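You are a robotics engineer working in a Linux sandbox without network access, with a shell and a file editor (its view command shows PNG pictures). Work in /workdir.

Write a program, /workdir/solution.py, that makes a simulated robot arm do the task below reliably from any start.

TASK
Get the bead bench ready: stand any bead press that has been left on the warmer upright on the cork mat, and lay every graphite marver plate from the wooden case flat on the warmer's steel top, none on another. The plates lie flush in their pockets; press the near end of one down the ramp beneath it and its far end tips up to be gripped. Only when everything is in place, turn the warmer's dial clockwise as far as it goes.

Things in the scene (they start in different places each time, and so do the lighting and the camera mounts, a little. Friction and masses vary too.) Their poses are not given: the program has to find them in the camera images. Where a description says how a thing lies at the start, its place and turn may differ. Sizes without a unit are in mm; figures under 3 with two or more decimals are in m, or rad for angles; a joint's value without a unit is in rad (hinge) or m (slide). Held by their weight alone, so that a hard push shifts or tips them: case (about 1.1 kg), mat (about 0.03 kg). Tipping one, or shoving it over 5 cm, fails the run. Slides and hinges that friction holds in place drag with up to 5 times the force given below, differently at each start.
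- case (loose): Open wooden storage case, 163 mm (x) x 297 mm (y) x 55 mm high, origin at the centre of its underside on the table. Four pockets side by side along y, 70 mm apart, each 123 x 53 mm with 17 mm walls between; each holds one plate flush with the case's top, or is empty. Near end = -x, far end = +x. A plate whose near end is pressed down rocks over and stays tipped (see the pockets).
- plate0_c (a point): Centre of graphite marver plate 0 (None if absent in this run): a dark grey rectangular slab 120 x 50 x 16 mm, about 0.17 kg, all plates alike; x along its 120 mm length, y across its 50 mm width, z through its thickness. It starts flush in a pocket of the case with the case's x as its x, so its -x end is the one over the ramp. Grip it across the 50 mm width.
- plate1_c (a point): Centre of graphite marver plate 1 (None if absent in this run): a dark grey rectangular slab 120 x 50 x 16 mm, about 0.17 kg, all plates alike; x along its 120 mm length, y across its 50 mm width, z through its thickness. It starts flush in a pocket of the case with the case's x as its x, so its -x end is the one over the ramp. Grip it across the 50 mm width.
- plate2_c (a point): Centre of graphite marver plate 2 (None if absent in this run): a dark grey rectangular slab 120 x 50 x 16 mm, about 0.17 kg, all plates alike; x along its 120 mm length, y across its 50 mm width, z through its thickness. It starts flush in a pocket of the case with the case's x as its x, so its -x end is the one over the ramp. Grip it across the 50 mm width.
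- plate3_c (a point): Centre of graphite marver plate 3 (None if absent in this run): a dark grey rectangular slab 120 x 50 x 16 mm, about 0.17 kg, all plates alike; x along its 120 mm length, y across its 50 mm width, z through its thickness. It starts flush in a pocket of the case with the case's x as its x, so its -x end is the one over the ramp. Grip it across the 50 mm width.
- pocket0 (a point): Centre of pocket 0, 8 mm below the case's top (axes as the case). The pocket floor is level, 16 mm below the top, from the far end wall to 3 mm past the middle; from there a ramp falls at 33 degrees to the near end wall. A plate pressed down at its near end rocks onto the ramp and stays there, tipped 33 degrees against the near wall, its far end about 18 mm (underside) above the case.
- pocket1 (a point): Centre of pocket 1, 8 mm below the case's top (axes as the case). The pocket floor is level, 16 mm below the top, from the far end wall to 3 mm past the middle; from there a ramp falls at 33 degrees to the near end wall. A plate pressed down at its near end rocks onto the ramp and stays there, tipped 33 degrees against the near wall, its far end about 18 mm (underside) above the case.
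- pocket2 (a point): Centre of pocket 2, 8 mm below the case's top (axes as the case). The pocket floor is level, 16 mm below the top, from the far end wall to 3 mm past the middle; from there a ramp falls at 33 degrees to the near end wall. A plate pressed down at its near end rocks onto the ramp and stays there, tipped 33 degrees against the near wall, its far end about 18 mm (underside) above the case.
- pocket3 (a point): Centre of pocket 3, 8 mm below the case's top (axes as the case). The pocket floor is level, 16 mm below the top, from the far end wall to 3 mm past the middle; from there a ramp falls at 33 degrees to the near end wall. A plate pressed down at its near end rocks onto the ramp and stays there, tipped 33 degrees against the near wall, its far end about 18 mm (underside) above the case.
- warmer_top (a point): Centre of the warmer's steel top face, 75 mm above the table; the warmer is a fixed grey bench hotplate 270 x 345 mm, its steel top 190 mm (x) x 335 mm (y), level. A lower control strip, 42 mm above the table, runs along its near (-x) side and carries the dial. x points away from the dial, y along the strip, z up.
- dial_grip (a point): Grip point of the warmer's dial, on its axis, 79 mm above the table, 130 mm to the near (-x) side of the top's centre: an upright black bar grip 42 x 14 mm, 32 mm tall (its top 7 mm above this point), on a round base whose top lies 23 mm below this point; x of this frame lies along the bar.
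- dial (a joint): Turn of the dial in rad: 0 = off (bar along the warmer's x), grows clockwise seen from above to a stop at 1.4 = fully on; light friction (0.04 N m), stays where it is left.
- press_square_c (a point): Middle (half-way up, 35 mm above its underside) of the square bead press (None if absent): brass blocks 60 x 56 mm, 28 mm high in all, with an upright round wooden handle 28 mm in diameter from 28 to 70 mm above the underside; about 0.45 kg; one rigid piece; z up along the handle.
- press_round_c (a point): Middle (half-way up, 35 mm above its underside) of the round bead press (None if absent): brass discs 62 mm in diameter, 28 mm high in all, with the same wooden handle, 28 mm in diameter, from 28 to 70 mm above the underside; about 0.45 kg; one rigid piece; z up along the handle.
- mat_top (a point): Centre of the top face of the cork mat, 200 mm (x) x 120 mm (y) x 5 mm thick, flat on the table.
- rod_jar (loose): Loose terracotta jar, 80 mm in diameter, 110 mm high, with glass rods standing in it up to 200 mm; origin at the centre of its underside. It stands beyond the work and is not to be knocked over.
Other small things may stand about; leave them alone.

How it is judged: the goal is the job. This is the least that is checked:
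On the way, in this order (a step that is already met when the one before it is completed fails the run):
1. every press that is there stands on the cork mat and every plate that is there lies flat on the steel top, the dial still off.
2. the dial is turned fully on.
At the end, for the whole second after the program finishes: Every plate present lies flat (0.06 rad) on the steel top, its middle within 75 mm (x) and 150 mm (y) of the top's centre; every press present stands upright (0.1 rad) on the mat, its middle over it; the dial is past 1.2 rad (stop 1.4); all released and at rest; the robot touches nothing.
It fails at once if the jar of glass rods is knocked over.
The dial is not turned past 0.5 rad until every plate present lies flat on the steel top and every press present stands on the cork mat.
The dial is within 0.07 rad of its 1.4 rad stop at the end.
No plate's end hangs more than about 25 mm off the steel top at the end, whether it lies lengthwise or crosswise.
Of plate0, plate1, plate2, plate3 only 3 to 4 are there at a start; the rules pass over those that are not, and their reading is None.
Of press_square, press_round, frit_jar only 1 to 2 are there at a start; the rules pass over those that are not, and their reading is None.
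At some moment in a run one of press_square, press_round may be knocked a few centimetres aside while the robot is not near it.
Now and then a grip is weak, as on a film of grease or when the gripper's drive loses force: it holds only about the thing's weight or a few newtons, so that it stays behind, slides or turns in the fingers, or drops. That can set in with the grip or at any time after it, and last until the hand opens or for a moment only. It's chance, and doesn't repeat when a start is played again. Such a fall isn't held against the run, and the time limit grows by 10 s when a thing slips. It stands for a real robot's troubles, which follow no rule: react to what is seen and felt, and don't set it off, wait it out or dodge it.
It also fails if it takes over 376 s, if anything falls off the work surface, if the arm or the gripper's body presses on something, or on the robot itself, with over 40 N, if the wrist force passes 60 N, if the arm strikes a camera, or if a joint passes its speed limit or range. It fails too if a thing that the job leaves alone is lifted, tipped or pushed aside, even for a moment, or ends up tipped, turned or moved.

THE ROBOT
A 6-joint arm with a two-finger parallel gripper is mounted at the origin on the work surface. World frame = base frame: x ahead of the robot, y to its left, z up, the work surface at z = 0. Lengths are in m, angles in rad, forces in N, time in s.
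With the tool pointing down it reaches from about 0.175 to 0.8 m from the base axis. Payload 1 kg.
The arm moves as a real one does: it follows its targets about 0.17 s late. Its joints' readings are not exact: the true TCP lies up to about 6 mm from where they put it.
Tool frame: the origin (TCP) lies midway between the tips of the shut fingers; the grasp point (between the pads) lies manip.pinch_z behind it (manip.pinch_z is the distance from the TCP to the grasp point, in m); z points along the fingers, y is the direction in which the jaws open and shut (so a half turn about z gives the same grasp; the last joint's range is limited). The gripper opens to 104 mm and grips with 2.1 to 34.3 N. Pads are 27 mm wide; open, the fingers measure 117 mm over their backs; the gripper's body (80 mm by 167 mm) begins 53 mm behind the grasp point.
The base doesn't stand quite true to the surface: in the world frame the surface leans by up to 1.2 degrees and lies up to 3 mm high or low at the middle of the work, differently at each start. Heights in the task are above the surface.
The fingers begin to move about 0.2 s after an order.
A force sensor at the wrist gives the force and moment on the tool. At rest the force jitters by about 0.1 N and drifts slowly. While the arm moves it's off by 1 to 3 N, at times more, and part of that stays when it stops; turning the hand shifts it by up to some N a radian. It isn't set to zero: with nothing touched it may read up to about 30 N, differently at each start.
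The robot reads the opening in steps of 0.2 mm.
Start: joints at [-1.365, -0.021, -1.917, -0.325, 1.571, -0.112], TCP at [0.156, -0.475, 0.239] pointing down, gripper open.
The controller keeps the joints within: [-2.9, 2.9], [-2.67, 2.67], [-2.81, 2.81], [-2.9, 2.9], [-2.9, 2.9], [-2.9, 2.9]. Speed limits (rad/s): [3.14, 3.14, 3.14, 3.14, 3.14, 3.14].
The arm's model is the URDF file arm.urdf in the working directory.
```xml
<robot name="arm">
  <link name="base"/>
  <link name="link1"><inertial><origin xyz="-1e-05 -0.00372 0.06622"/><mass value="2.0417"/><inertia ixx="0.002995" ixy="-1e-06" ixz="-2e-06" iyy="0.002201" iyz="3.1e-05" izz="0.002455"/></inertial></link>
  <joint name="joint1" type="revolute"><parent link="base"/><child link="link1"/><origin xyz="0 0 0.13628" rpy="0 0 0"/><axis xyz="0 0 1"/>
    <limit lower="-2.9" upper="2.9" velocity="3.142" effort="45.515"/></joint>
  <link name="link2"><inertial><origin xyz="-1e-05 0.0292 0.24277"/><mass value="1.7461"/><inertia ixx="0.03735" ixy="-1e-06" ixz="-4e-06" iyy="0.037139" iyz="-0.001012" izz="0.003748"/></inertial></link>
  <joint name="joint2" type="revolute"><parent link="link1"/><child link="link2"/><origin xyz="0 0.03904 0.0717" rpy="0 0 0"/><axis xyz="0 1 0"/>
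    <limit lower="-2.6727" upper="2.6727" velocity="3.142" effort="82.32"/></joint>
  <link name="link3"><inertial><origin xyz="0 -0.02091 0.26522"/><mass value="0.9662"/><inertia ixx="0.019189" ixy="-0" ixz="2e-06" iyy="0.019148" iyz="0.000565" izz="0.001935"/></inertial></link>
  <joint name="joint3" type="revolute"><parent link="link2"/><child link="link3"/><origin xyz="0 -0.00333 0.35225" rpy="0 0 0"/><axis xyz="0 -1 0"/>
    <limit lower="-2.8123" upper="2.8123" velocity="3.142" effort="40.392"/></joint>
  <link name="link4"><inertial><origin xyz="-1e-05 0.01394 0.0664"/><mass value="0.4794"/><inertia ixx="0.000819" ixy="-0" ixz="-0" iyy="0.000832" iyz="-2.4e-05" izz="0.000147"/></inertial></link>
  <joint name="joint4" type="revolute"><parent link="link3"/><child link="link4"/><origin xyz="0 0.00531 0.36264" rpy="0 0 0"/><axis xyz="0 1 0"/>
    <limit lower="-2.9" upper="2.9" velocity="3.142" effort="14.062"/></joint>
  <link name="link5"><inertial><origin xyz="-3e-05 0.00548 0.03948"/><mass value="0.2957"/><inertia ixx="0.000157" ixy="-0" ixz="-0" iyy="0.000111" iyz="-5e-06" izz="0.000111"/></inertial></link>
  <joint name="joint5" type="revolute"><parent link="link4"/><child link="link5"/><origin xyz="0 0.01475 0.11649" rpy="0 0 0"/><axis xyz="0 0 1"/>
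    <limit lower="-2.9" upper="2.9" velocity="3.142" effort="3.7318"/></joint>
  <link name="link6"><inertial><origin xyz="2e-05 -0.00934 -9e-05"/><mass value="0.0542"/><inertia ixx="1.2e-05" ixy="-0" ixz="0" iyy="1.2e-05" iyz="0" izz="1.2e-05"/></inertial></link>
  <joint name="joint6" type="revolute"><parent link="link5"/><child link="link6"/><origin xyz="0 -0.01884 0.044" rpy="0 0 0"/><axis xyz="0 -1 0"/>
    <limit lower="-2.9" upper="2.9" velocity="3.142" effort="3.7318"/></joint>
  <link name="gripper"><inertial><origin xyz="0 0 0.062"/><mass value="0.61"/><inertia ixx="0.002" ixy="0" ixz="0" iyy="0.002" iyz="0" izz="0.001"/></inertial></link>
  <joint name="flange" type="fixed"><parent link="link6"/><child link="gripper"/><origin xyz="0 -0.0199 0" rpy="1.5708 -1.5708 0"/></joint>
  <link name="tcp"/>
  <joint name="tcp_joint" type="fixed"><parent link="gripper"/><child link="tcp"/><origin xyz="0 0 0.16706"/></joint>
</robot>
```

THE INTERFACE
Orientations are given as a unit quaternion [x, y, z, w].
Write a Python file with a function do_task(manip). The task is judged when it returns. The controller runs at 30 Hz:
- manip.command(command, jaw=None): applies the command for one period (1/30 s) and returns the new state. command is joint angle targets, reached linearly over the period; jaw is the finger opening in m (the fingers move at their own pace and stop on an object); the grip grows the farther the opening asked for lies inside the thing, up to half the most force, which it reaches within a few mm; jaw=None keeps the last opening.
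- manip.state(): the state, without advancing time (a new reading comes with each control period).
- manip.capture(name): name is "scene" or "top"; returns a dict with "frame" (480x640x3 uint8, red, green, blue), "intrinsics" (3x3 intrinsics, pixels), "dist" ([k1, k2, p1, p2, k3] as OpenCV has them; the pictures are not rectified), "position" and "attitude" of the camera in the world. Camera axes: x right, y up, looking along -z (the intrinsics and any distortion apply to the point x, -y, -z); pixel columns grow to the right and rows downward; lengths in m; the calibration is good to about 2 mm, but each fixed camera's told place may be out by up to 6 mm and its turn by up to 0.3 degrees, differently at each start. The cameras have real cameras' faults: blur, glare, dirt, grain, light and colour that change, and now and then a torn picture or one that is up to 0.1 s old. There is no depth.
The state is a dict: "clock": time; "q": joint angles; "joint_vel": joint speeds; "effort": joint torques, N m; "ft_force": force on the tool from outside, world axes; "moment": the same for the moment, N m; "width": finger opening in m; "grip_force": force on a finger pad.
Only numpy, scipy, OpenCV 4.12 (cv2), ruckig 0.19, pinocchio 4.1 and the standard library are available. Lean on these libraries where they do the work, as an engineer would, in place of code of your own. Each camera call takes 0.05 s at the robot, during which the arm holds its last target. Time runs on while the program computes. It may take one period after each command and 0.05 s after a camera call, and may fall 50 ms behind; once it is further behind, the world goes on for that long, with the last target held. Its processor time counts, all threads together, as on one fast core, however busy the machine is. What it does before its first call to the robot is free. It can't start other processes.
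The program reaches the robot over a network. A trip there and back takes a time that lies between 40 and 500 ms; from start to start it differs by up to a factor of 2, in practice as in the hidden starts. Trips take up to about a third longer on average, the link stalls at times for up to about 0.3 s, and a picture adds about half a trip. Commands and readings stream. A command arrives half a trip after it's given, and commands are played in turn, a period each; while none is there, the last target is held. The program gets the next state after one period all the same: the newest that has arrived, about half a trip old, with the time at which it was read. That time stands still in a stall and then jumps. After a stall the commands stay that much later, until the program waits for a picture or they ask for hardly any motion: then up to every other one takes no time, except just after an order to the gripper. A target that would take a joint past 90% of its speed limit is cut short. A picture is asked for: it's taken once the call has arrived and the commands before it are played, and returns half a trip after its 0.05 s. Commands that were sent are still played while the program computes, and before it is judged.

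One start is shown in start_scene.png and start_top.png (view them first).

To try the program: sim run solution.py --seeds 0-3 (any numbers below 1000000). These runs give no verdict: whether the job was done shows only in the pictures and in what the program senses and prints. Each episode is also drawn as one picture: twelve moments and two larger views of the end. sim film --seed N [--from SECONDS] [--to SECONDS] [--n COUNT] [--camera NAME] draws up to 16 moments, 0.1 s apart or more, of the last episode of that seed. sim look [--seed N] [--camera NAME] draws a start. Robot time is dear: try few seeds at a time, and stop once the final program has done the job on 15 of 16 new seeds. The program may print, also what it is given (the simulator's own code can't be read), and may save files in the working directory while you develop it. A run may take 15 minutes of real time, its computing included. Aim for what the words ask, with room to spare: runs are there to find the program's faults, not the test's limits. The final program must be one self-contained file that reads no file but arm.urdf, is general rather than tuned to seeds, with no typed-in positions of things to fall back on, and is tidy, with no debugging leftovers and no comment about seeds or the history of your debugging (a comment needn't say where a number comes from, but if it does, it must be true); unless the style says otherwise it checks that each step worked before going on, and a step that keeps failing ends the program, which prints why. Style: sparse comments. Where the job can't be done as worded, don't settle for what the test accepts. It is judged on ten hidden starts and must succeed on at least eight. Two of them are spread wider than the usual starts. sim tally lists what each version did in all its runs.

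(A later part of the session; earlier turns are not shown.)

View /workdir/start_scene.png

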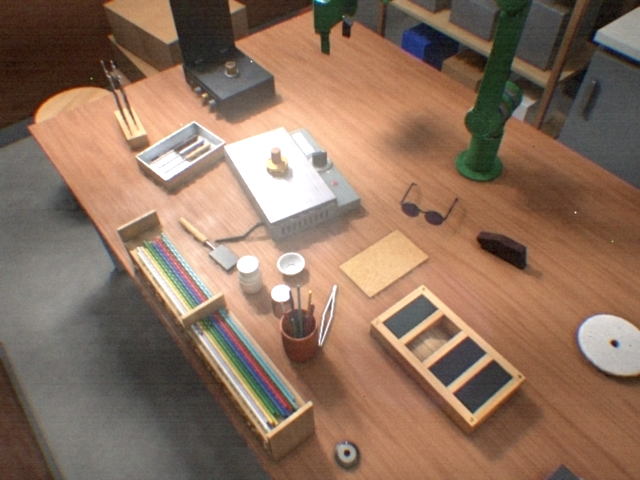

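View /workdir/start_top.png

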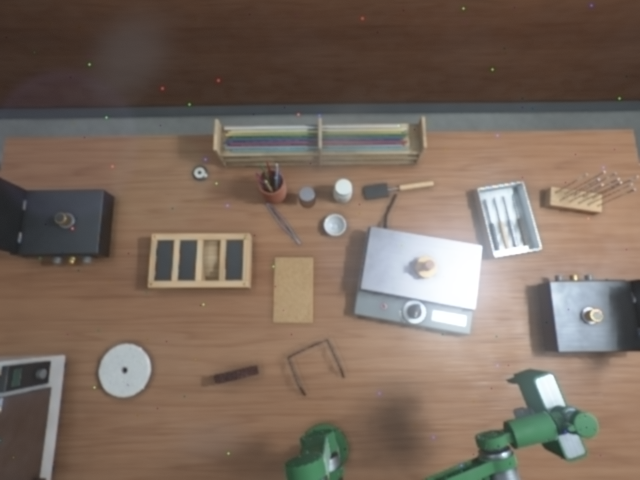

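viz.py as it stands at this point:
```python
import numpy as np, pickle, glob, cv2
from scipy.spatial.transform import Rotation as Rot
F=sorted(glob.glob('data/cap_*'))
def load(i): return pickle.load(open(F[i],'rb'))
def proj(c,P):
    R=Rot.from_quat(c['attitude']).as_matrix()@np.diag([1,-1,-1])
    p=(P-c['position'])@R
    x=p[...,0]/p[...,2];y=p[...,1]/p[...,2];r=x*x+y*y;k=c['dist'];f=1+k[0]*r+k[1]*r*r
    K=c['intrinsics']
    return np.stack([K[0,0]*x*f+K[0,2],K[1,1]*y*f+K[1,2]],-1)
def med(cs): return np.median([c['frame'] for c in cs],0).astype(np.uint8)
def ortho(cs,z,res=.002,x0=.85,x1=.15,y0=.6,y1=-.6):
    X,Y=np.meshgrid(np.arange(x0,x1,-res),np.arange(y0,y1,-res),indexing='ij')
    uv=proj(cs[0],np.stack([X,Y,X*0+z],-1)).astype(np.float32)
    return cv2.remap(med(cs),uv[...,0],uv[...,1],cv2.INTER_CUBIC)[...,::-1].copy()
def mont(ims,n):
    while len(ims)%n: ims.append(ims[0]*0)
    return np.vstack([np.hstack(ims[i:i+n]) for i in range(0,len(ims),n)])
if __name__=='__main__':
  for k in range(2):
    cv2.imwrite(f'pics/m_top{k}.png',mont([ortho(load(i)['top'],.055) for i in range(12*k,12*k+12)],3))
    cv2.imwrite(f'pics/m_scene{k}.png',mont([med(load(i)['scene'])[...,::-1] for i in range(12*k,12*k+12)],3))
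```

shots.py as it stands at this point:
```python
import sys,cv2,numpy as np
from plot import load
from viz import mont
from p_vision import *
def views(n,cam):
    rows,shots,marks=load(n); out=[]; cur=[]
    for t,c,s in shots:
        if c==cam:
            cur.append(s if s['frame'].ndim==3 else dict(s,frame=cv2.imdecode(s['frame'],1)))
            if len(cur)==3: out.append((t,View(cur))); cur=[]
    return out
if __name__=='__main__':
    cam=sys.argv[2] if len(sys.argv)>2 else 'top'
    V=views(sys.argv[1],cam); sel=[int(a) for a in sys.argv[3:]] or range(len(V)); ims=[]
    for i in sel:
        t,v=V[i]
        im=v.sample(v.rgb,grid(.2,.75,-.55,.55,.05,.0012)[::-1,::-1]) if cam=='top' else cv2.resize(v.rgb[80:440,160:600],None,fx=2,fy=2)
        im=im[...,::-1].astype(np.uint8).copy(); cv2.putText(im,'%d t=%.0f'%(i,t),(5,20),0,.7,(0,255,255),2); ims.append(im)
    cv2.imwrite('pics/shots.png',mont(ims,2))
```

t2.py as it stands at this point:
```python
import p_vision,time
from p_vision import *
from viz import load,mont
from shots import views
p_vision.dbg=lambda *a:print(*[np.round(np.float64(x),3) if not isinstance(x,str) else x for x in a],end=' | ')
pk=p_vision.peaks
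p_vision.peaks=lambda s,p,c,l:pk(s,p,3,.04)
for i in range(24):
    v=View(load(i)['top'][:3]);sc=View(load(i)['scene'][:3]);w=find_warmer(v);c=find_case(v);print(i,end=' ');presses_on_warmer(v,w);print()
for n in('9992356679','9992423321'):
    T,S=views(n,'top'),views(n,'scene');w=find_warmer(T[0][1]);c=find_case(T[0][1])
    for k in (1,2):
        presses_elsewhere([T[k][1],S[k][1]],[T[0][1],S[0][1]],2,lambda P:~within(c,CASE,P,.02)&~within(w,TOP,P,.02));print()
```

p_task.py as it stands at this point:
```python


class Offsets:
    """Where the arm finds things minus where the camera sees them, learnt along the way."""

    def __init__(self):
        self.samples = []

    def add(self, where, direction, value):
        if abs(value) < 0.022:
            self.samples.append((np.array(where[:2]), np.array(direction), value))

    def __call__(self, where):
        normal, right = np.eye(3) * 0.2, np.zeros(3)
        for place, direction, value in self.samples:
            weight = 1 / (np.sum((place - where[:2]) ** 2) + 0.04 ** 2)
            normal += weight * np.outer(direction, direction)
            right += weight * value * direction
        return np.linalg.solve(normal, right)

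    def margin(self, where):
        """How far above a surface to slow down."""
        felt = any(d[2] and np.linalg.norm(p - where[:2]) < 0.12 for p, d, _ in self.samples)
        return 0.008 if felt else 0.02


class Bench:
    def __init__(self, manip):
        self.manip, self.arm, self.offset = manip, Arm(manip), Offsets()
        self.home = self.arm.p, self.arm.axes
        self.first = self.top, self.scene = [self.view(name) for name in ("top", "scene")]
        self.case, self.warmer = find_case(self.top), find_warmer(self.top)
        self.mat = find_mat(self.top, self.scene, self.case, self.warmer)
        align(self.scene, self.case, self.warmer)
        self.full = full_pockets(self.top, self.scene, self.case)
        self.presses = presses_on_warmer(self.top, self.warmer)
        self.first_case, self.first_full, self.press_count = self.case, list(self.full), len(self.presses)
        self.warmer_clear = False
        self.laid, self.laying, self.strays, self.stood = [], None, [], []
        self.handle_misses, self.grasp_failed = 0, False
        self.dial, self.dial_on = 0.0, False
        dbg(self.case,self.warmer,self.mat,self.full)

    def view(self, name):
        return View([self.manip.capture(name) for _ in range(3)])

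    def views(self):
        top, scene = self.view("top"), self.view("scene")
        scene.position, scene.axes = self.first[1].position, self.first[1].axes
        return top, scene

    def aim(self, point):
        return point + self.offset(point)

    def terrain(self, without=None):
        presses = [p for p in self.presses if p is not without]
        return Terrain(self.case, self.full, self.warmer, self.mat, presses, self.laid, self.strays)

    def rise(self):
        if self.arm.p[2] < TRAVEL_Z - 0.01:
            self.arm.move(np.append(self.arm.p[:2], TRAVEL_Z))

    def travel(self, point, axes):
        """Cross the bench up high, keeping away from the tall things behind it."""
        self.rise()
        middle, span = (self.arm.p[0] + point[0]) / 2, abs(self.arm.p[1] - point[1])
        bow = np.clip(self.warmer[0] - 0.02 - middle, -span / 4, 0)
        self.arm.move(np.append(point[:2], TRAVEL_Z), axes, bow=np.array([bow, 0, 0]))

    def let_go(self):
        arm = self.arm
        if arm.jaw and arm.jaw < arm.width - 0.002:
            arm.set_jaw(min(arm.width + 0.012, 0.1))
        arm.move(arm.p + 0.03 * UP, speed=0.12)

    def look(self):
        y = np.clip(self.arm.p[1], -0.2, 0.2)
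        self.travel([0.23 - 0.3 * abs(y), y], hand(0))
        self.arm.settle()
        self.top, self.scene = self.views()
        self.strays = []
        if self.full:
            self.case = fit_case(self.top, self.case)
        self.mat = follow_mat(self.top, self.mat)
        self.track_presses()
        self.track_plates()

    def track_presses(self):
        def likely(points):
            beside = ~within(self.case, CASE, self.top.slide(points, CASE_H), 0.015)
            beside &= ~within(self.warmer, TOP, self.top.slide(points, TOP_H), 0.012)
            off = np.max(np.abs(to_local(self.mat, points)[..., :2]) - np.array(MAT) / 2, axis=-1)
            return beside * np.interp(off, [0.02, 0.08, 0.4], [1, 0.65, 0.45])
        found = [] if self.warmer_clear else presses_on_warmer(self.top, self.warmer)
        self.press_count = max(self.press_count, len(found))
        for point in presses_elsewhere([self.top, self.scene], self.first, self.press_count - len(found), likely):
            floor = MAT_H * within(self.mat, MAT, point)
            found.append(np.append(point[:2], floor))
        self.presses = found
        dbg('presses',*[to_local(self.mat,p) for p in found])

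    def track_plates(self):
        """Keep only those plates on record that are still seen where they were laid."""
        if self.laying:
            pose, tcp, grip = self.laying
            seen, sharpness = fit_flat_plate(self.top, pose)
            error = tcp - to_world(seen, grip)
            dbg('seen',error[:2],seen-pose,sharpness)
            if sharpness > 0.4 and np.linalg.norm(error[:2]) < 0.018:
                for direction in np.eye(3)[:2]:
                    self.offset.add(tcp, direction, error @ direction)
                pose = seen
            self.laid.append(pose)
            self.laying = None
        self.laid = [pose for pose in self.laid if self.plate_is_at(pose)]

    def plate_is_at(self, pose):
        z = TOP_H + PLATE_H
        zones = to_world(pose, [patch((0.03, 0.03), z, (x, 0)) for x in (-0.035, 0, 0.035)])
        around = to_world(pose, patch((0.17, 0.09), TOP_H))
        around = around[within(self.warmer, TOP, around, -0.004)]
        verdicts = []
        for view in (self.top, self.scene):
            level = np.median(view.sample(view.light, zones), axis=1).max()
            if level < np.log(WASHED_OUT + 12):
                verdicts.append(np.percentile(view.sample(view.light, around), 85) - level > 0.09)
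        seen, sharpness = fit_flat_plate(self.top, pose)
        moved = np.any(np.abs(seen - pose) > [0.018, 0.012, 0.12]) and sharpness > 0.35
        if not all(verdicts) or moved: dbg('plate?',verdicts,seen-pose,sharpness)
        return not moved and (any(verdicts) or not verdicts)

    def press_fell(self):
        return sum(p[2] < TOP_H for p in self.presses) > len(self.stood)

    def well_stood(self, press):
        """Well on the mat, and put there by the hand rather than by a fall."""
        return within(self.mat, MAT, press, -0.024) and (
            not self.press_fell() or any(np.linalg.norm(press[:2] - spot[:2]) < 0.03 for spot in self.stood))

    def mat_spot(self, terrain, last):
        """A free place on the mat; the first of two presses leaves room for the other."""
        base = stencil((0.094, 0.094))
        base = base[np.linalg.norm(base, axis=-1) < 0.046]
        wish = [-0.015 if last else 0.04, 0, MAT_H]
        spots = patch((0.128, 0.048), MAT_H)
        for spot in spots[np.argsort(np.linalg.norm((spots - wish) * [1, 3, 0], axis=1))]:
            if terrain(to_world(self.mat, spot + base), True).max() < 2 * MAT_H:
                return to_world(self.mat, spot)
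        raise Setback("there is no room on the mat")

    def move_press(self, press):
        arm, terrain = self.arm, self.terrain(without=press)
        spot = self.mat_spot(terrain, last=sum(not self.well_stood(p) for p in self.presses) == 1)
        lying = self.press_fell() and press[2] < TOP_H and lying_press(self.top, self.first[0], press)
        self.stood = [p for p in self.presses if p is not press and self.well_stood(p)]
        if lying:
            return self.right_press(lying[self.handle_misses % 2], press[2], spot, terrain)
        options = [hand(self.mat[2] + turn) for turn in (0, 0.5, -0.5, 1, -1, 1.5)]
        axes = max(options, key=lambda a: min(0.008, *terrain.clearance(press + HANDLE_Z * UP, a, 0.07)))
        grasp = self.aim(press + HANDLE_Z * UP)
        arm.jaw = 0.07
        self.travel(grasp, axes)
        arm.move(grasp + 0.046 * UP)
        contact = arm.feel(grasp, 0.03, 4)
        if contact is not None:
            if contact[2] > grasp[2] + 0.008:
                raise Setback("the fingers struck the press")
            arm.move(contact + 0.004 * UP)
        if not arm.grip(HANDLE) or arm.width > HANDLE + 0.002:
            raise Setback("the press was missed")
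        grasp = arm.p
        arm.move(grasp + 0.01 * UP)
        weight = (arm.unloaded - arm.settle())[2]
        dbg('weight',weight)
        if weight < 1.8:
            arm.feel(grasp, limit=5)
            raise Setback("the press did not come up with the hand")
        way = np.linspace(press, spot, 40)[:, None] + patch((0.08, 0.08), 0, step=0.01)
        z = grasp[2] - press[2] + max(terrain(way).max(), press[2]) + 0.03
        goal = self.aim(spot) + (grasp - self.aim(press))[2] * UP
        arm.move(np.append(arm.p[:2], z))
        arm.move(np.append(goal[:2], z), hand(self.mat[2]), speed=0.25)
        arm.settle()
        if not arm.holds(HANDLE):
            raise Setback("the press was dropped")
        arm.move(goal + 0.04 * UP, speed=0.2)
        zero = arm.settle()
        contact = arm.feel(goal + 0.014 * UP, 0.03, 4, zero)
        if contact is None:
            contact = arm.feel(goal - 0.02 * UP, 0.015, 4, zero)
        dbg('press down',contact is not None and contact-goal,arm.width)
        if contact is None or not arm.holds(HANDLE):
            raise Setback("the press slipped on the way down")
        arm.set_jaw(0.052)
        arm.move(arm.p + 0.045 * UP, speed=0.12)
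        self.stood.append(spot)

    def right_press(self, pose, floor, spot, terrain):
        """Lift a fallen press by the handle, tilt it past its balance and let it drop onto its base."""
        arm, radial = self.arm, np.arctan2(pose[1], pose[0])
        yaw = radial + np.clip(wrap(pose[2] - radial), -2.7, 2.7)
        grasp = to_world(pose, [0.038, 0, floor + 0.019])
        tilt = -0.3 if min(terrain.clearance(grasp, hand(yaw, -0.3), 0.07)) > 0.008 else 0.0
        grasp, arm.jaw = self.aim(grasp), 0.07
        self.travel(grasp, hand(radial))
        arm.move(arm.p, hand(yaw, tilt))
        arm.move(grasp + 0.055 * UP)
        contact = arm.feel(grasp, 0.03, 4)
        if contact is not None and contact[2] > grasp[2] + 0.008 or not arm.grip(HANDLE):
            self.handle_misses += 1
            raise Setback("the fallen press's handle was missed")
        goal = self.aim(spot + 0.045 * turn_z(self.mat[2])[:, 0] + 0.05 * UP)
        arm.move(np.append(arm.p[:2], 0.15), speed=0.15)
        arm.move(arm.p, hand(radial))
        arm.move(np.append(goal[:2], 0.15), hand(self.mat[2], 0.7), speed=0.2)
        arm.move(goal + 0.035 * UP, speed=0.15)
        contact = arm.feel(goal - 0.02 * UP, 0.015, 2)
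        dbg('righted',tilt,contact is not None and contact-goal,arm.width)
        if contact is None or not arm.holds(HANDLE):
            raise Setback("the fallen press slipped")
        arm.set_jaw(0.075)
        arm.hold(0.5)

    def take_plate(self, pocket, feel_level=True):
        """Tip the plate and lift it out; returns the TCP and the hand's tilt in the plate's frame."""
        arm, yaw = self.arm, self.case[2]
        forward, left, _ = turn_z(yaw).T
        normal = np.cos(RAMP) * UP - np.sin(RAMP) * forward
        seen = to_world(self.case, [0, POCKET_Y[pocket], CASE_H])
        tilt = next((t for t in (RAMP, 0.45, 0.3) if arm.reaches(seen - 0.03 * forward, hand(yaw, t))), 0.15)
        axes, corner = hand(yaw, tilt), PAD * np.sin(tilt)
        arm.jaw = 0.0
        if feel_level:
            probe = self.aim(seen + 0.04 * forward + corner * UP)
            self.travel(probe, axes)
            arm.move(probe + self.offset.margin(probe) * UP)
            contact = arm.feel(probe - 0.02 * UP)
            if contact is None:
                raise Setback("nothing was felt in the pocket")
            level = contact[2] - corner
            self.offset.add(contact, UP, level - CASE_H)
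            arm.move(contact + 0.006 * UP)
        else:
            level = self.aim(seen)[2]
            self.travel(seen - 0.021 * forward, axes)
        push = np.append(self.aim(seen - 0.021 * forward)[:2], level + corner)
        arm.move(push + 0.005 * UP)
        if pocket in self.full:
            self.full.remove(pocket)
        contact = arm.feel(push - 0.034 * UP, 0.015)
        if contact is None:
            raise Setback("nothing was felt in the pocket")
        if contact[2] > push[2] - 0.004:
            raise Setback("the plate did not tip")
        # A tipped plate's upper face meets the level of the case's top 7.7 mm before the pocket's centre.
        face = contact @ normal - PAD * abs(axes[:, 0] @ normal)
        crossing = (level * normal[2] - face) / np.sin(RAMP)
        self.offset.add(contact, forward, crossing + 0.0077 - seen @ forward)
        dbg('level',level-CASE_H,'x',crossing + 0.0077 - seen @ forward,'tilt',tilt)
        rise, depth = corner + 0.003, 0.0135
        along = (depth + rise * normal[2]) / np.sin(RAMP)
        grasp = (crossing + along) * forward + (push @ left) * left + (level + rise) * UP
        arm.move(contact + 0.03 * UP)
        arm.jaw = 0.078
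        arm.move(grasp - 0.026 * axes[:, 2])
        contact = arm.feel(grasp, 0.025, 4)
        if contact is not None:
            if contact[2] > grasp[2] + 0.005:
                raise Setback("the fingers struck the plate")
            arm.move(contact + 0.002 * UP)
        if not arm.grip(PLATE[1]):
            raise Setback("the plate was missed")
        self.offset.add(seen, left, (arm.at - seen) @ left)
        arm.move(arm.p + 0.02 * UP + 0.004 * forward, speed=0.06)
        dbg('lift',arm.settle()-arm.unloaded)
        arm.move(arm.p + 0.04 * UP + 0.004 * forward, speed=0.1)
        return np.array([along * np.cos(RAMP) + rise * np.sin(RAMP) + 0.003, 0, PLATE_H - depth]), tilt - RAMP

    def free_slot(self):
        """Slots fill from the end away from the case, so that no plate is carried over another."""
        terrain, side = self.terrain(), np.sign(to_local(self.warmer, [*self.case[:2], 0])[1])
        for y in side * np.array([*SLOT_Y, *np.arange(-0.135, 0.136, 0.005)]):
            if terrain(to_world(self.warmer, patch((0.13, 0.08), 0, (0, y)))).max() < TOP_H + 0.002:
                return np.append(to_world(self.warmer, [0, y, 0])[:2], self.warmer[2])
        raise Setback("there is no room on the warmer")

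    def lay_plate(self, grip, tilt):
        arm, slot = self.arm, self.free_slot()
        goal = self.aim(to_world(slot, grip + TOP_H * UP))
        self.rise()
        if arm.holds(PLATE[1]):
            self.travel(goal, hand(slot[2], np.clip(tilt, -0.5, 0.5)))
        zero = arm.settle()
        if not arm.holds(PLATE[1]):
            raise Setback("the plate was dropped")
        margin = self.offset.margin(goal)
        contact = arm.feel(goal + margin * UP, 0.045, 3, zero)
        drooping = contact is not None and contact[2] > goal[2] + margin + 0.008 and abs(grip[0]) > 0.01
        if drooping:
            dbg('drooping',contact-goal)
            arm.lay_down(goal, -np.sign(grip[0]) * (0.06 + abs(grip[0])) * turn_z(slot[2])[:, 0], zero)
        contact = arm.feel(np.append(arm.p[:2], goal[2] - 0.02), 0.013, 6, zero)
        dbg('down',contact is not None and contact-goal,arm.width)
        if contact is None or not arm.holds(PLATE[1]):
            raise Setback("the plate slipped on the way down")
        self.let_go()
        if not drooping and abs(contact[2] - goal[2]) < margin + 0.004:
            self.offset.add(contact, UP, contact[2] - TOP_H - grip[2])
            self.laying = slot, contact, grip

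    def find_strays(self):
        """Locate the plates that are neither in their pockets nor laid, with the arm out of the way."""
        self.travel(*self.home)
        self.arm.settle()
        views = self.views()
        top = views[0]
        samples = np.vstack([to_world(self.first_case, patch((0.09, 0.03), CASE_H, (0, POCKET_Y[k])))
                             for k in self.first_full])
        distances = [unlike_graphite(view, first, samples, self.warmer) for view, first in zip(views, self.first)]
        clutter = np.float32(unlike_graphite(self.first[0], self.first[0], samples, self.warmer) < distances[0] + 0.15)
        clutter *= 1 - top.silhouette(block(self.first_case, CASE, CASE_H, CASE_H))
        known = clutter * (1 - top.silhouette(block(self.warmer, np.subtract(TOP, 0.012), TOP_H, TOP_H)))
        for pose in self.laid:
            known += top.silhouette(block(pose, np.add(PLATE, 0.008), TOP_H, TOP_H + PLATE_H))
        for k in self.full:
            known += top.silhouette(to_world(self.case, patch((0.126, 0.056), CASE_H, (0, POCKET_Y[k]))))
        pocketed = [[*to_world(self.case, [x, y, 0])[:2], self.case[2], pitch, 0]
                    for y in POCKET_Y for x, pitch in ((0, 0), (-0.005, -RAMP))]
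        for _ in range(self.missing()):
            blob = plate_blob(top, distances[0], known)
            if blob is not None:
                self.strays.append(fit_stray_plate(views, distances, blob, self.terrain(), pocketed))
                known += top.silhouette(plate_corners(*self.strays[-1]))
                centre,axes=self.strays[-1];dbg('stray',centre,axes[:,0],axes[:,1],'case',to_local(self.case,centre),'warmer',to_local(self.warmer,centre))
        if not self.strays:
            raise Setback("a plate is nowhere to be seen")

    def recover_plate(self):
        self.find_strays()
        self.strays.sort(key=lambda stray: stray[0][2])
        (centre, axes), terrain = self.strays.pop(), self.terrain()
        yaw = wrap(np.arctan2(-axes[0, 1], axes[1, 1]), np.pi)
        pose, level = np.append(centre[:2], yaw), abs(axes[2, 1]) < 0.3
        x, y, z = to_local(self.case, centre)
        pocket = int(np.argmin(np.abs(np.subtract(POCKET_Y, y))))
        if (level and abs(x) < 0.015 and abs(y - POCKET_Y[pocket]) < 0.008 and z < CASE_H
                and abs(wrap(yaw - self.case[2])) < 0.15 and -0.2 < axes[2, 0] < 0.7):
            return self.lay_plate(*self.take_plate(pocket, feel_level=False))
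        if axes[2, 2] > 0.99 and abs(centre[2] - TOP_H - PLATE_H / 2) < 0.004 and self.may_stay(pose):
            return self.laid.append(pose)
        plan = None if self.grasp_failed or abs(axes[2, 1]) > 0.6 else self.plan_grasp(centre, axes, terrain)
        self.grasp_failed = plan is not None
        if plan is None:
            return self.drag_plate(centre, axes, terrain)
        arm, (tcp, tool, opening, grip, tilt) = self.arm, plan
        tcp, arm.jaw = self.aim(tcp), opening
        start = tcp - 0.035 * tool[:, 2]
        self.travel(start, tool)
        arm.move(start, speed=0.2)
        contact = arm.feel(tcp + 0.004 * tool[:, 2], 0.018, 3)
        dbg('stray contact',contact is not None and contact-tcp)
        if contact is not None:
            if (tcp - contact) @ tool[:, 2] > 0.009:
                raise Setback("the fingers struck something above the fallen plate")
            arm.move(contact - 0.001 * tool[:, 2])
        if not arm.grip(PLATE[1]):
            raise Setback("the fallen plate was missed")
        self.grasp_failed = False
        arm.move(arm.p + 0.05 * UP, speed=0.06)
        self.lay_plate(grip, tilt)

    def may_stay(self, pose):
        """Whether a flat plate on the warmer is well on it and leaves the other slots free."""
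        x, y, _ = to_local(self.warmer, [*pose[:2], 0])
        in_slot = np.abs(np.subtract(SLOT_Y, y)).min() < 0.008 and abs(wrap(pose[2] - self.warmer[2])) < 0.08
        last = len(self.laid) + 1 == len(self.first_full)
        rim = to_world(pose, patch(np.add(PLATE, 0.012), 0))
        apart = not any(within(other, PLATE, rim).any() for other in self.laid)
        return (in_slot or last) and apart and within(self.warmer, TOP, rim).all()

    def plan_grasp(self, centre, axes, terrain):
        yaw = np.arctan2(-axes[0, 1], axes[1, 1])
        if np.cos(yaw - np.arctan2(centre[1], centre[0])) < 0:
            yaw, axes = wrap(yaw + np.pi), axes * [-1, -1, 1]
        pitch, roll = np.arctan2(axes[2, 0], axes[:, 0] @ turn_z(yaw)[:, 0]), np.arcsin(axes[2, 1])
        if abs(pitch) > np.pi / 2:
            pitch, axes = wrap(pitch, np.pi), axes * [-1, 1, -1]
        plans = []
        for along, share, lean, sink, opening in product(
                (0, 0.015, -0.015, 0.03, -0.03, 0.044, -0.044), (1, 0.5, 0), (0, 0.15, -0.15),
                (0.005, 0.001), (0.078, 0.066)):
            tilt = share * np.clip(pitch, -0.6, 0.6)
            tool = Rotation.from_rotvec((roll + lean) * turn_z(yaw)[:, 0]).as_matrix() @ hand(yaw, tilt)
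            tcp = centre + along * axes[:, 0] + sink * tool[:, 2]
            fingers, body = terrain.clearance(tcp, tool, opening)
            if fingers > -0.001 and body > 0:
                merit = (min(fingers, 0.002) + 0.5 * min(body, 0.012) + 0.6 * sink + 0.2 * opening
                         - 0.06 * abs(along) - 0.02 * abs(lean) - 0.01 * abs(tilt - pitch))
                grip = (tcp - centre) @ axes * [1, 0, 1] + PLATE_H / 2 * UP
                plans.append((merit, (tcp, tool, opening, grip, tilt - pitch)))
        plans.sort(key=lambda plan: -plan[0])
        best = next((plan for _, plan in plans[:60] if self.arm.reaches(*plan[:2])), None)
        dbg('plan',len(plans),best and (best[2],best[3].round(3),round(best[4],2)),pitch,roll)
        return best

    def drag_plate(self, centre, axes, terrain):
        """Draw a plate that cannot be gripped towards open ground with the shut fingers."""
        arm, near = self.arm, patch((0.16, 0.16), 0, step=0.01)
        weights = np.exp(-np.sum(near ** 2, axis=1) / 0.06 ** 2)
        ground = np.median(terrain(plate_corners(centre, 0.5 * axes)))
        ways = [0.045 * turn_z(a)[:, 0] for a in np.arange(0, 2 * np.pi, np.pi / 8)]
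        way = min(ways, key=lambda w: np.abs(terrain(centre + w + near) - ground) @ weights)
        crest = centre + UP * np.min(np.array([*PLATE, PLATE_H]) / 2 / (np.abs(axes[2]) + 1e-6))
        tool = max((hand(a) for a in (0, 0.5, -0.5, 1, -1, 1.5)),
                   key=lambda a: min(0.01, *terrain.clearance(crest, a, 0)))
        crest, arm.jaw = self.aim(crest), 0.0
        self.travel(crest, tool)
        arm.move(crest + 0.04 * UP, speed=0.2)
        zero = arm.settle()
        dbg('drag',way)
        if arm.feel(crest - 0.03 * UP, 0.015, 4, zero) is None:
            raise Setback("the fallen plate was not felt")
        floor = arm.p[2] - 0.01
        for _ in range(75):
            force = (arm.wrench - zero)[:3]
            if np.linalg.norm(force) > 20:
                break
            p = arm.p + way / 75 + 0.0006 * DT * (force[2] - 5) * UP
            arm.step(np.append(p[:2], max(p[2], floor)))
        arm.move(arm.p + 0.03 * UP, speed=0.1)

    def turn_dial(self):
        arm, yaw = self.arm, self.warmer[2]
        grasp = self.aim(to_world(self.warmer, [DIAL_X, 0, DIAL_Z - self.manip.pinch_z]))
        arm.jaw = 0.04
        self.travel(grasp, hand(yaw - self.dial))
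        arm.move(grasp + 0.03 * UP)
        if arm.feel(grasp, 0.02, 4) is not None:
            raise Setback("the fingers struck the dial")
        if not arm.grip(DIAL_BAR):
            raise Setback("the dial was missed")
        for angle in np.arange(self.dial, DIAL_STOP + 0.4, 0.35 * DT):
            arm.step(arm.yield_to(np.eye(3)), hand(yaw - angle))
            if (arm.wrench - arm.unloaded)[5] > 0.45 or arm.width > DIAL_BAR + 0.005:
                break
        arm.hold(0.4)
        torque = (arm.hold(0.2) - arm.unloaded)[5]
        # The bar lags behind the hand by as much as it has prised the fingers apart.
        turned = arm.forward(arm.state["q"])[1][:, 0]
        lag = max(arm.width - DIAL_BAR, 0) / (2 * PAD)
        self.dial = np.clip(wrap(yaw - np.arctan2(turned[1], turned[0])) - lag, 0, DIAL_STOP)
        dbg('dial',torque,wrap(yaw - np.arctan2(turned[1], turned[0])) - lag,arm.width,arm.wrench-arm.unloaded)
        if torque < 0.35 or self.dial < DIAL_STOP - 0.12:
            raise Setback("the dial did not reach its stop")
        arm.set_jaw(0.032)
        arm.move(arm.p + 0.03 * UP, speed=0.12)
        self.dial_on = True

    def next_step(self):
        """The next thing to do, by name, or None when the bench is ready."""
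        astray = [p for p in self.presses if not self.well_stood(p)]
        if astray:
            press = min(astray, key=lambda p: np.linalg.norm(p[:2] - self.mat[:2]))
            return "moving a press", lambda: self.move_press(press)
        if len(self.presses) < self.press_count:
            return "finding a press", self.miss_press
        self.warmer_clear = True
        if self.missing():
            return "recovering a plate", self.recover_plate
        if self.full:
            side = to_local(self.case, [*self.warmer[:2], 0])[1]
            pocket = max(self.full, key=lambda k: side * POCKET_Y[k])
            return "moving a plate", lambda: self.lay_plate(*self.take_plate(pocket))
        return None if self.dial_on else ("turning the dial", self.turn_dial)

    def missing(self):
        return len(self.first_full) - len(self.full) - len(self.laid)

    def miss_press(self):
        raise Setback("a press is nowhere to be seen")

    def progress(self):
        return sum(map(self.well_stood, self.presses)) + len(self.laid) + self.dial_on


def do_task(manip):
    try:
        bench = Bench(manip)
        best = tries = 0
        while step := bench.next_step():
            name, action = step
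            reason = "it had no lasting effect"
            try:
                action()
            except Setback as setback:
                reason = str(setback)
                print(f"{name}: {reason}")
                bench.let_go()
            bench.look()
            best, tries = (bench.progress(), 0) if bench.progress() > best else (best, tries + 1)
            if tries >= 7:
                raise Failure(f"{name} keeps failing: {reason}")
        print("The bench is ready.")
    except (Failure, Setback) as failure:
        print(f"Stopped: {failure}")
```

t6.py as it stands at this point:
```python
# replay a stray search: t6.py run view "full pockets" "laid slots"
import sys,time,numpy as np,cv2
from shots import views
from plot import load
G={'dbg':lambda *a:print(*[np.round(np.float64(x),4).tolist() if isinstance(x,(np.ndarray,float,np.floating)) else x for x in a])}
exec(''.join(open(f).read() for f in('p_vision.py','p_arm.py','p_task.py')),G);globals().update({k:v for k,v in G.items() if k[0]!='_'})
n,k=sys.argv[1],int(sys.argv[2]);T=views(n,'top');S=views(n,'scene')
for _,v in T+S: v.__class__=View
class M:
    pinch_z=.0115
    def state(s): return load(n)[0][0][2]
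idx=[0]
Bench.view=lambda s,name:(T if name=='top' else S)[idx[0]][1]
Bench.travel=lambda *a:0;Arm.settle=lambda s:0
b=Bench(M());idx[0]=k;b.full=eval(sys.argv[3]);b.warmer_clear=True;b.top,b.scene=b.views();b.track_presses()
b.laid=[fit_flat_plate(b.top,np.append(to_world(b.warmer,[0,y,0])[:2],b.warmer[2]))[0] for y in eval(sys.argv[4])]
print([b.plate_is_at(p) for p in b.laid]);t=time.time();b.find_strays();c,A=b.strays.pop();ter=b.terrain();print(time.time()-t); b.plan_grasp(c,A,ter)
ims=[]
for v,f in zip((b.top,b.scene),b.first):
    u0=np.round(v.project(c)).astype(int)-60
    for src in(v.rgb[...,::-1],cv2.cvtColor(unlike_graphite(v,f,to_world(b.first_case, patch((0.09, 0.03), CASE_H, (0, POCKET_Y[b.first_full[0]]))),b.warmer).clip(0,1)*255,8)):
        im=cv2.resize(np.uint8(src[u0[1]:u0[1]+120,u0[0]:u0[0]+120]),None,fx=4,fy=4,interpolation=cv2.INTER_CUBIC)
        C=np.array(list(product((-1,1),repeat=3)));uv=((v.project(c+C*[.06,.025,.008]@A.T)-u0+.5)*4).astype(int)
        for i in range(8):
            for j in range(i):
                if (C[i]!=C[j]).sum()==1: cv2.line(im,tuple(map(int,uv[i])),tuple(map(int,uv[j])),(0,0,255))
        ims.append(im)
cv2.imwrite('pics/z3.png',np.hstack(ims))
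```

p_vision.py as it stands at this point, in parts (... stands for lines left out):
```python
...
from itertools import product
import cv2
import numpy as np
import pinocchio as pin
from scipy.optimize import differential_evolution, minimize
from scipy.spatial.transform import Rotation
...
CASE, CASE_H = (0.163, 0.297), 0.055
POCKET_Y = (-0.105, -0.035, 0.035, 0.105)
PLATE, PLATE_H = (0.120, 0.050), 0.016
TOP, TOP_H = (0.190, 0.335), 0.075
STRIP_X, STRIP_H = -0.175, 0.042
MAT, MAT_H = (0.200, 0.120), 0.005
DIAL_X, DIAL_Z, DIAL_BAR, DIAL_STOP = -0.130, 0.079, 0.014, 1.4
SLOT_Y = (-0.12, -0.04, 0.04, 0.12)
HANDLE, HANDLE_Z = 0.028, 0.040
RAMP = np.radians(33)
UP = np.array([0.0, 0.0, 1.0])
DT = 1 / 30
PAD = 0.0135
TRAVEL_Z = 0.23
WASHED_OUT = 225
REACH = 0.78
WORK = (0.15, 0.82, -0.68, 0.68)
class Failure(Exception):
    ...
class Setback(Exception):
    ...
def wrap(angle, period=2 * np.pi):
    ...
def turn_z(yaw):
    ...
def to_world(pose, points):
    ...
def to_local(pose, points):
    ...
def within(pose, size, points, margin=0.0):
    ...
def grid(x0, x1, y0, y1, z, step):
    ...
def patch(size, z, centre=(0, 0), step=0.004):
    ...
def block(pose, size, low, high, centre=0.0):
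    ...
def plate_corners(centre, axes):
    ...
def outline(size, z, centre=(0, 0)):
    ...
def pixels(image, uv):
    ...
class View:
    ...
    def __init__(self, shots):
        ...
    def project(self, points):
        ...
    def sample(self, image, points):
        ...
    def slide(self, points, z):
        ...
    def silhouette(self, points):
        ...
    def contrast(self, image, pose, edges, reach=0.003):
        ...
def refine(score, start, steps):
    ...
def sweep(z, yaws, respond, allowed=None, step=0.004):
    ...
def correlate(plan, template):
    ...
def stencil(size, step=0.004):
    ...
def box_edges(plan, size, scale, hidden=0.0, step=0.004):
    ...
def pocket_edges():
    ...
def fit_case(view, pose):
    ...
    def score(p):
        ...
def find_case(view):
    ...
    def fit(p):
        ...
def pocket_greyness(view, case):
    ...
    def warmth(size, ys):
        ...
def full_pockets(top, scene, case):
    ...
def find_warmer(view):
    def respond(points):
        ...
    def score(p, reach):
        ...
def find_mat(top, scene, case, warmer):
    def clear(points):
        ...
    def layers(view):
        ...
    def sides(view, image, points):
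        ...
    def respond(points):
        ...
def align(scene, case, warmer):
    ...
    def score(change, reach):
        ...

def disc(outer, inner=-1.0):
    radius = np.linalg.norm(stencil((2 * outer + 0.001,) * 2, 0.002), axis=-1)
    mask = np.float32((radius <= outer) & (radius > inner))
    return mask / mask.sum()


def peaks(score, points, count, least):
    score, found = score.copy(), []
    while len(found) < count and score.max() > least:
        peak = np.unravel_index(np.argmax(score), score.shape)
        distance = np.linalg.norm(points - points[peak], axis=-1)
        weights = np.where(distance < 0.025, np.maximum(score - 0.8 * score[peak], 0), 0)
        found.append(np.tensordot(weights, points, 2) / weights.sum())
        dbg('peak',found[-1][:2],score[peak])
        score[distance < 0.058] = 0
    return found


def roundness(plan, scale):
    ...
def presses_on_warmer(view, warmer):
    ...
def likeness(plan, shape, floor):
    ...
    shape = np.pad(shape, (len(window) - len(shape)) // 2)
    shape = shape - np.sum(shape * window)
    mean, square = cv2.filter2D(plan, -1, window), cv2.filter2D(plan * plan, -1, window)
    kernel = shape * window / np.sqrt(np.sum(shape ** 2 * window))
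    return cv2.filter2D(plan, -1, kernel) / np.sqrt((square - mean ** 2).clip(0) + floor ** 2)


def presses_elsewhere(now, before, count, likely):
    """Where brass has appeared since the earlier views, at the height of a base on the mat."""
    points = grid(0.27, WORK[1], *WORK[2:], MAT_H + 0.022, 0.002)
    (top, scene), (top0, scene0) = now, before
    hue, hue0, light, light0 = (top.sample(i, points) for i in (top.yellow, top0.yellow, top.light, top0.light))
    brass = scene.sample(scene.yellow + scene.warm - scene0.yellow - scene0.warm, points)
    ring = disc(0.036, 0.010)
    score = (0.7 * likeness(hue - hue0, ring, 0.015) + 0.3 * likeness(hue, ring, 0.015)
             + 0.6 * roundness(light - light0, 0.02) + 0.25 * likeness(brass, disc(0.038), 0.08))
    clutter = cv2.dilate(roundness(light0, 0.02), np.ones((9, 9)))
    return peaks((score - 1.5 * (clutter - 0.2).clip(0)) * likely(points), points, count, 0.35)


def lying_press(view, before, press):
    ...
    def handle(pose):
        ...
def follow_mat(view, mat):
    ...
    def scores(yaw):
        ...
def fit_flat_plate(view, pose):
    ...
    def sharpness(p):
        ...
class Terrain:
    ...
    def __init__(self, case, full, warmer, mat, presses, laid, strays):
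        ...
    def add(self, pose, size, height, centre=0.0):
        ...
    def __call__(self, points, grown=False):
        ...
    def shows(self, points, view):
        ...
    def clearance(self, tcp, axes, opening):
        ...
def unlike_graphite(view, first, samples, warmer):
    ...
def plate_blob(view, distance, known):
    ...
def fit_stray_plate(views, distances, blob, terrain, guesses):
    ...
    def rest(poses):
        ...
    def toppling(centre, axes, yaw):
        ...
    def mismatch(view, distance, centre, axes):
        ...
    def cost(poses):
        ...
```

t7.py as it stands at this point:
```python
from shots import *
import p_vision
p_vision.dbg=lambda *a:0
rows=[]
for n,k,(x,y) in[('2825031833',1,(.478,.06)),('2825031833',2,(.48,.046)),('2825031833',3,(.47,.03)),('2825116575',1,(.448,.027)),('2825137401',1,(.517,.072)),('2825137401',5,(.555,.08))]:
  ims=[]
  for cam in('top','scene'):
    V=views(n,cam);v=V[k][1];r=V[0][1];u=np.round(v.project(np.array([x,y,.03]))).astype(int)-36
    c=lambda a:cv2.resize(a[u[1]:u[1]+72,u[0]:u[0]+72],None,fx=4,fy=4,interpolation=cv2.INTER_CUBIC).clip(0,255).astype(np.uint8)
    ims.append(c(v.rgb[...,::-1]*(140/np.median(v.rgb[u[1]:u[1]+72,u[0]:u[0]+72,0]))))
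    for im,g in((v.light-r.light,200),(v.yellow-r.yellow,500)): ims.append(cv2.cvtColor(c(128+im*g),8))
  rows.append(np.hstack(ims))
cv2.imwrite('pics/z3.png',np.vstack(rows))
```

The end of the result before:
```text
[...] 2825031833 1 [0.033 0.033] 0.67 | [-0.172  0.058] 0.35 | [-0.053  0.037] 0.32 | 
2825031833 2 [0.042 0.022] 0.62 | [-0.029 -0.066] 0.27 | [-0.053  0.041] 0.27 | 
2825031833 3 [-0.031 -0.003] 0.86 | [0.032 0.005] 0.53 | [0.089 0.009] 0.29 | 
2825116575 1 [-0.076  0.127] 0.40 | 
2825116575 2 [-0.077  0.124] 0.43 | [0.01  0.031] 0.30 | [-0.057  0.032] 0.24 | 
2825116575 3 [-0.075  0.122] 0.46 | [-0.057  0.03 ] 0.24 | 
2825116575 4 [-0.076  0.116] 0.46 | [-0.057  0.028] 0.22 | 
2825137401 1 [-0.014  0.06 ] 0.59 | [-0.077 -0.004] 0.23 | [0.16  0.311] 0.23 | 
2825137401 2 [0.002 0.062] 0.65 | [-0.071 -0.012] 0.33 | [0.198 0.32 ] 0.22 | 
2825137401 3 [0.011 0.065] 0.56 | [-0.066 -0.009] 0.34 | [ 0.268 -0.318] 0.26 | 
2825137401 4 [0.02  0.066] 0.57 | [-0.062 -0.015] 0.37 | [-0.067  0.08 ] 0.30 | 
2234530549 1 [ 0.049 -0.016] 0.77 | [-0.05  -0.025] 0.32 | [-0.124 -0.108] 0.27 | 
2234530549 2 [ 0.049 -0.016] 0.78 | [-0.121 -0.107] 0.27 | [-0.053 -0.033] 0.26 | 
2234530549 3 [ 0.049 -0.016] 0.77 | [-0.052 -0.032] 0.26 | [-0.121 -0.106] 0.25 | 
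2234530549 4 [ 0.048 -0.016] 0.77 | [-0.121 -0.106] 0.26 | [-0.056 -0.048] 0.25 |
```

```bash
cd /workdir; python - <<'E'
s=open('p_task.py').read()
def rep(a,b):
    global s
    assert a in s,a
    s=s.replace(a,b)
a=s.index("        found = [] if self.warmer_clear"); b=s.index("        dbg('presses'")
s=s[:a]+'''
        def recall(places, count):
            """Glare can hide a press: one that the hand has not disturbed is taken to be where it was."""
            unseen = [p for p in places if all(np.linalg.norm(p[:2] - f[:2]) > 0.06 for f in found)]
            return unseen[:max(count - len(found), 0)]
        waiting = [p for p in self.presses if p[2] == TOP_H]
        found = [] if self.warmer_clear else presses_on_warmer(self.top, self.warmer)
        found += recall(waiting, len(waiting))
        self.press_count = max(self.press_count, len(found) + len(self.stood))
        count = self.press_count - len(found)
        least = 0.35 if count > len(self.stood) else 0.45
        for point in presses_elsewhere([self.top, self.scene], self.first, count, least, likely):
            found.append(np.append(point[:2], MAT_H * within(self.mat, MAT, point)))
        self.presses = found + recall(self.stood, self.press_count)
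'''+s[b:]
rep("self.press_count = max(self.press_count, len(found) + len(self.stood))","self.press_count = min(max(self.press_count, len(found) + len(self.stood)), 2)")
rep('''        self.stood = [p for p in self.presses if p is not press and self.well_stood(p)]
''','''        self.stood = [p for p in self.presses if p is not press and self.well_stood(p)]
        self.presses = [p for p in self.presses if p is not press]
''')
rep("and z < CASE_H\n","and z < CASE_H + 0.004\n")
open('p_task.py','w').write(s)
s=open('p_vision.py').read()
rep("def presses_elsewhere(now, before, count, likely)","def presses_elsewhere(now, before, count, least, likely)")
rep("points, count, 0.35)","points, count, least)")
open('p_vision.py','w').write(s)
E
cat > t2.py <<'E'
import p_vision,time
from p_vision import *
from viz import load
from shots import views
p_vision.dbg=lambda *a:print(a[1].round(3),'%.2f'%a[2],end=' | ')
pk=p_vision.peaks
p_vision.peaks=lambda s,p,c,l:pk(s,p,3,.08)
for i in range(24):
    sh=load(i)['top'][:3];v=View(sh);w=find_warmer(v);print(i,end=' ');presses_on_warmer(v,w);print('  GLARE ',end='')
    u=v.project(np.array([*w[:2],.07]));Y,X=np.mgrid[:480,:640];g=170*np.exp(-((X-u[0]-20)**2+(Y-u[1])**2)/2/70**2)[...,None]
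    v=View([dict(s,frame=np.clip(s['frame']*.8+g,0,255).astype(np.uint8)) for s in sh]);presses_on_warmer(v,w)
    try: print((find_warmer(v)-w).round(3))
    except Failure as e: print(e)
for n in('3335001332','2825116575','2825137401'):
    T=views(n,'top');w=find_warmer(T[0][1])
    for t,v in T[1:7]: print(n,end=' ');presses_on_warmer(v,w);print()
T=views('3335001332','top');S=views('3335001332','scene')
for t,v in T[:7]:
    try: w=find_warmer(v);c=find_case(v);print(w.round(3),c.round(3),find_mat(v,S[0][1],c,w).round(3))
    except Failure as e: print(e)
E
python t2.py
```

```text
0 [0.476 0.219] 0.85 |   GLARE [0.477 0.222] 0.31 | [ 0.001 -0.002  0.007]
1 [ 0.505 -0.258] 0.92 | [ 0.487 -0.395] 0.14 | [ 0.549 -0.394] 0.12 |   GLARE [ 0.503 -0.248] 0.56 | [-0.     0.001 -0.006]
2 [ 0.506 -0.219] 0.91 | [ 0.538 -0.322] 0.89 |   GLARE [ 0.506 -0.219] 0.85 | [ 0.537 -0.314] 0.80 | [-0.    -0.001 -0.   ]
3 [0.487 0.32 ] 0.84 |   GLARE [0.488 0.316] 0.85 | [-0.001 -0.001  0.   ]
4 [0.505 0.37 ] 0.82 |   GLARE [0.504 0.368] 0.86 | [0.001 0.    0.01 ]
5 [0.538 0.346] 0.90 | [0.45  0.175] 0.88 |   GLARE [0.446 0.175] 0.82 | [0.537 0.342] 0.82 | [0.    0.001 0.004]
6 [0.509 0.268] 0.94 | [0.591 0.342] 0.92 |   GLARE [0.592 0.343] 0.91 | [0.502 0.272] 0.58 | [-0.    -0.     0.001]
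7 [0.556 0.278] 0.83 |   GLARE [0.55  0.289] 0.77 | [-0.     0.002  0.006]
8 [0.482 0.179] 0.87 |   GLARE [0.482 0.178] 0.90 | [-0. -0. -0.]
9 [ 0.501 -0.31 ] 0.90 |   GLARE [-0.198 -0.224 -0.066]
10 [ 0.488 -0.312] 0.85 | [ 0.544 -0.393] 0.21 | [ 0.48  -0.398] 0.18 |   GLARE [ 0.485 -0.305] 0.43 | [-0.001 -0.001 -0.003]
11   GLARE [-0.001 -0.001  0.003]
12 [ 0.545 -0.282] 0.87 |   GLARE [-0.2   -0.216 -0.138]
13 [0.534 0.333] 0.83 |   GLARE [0.533 0.333] 0.88 | [-0.001 -0.001  0.001]
14 [0.473 0.284] 0.83 |   GLARE [0.473 0.292] 0.77 | [ 0.    -0.     0.006]
15 [0.48  0.366] 0.83 |   GLARE [0.48  0.364] 0.92 | [-0.001 -0.     0.003]
16 [ 0.489 -0.263] 0.89 |   GLARE [ 0.495 -0.25 ] 0.81 | [ 0.445 -0.157] 0.10 | [ 0.001 -0.001  0.009]
17 [0.565 0.246] 0.88 |   GLARE [0.559 0.255] 0.72 | [0.001 0.002 0.008]
18 [ 0.447 -0.373] 0.12 | [ 0.458 -0.309] 0.08 |   GLARE [-0.219 -0.258  0.288]
19 [0.535 0.248] 0.86 |   GLARE [0.534 0.249] 0.93 | [-0.    -0.     0.001]
20 [ 0.5   -0.407] 0.68 | [ 0.457 -0.314] 0.18 | [ 0.443 -0.418] 0.09 |   GLARE [ 0.497 -0.396] 0.37 | [0.002 0.005 0.012]
21 [ 0.525 -0.166] 0.93 |   GLARE [ 0.526 -0.166] 0.93 | [-0.     0.003  0.005]
22 [ 0.532 -0.249] 0.90 |   GLARE [ 0.529 -0.242] 0.84 | [ 0.001 -0.002  0.004]
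23 [ 0.451 -0.24 ] 0.83 | [ 0.53  -0.372] 0.58 |   GLARE [ 0.447 -0.234] 0.75 | [-0.     0.     0.006]
3335001332 
3335001332 
3335001332 
3335001332 
3335001332 
3335001332 
2825116575 
2825116575 
2825116575 
2825116575 
2825116575 
2825116575 
2825137401 
2825137401 
2825137401 
2825137401 
2825137401 
2825137401 
[ 0.508 -0.277  0.145] [0.408 0.252 0.037] [0.414 0.    0.   ]
[ 0.725  0.521 -0.004] [0.408 0.252 0.038] [ 0.416 -0.002  0.05 ]
[ 0.716 -0.602  0.091] [0.408 0.252 0.038] [0.414 0.    0.   ]
[ 0.716 -0.57   0.145] [0.408 0.252 0.038] [0.414 0.    0.   ]
[ 0.725  0.522 -0.008] [0.408 0.252 0.037] [0.414 0.    0.   ]
[ 0.717 -0.602  0.1  ] [0.408 0.252 0.038] [ 0.416 -0.002  0.05 ]
[0.725 0.521 0.002] [0.408 0.252 0.038] [0.414 0.    0.   ]
```

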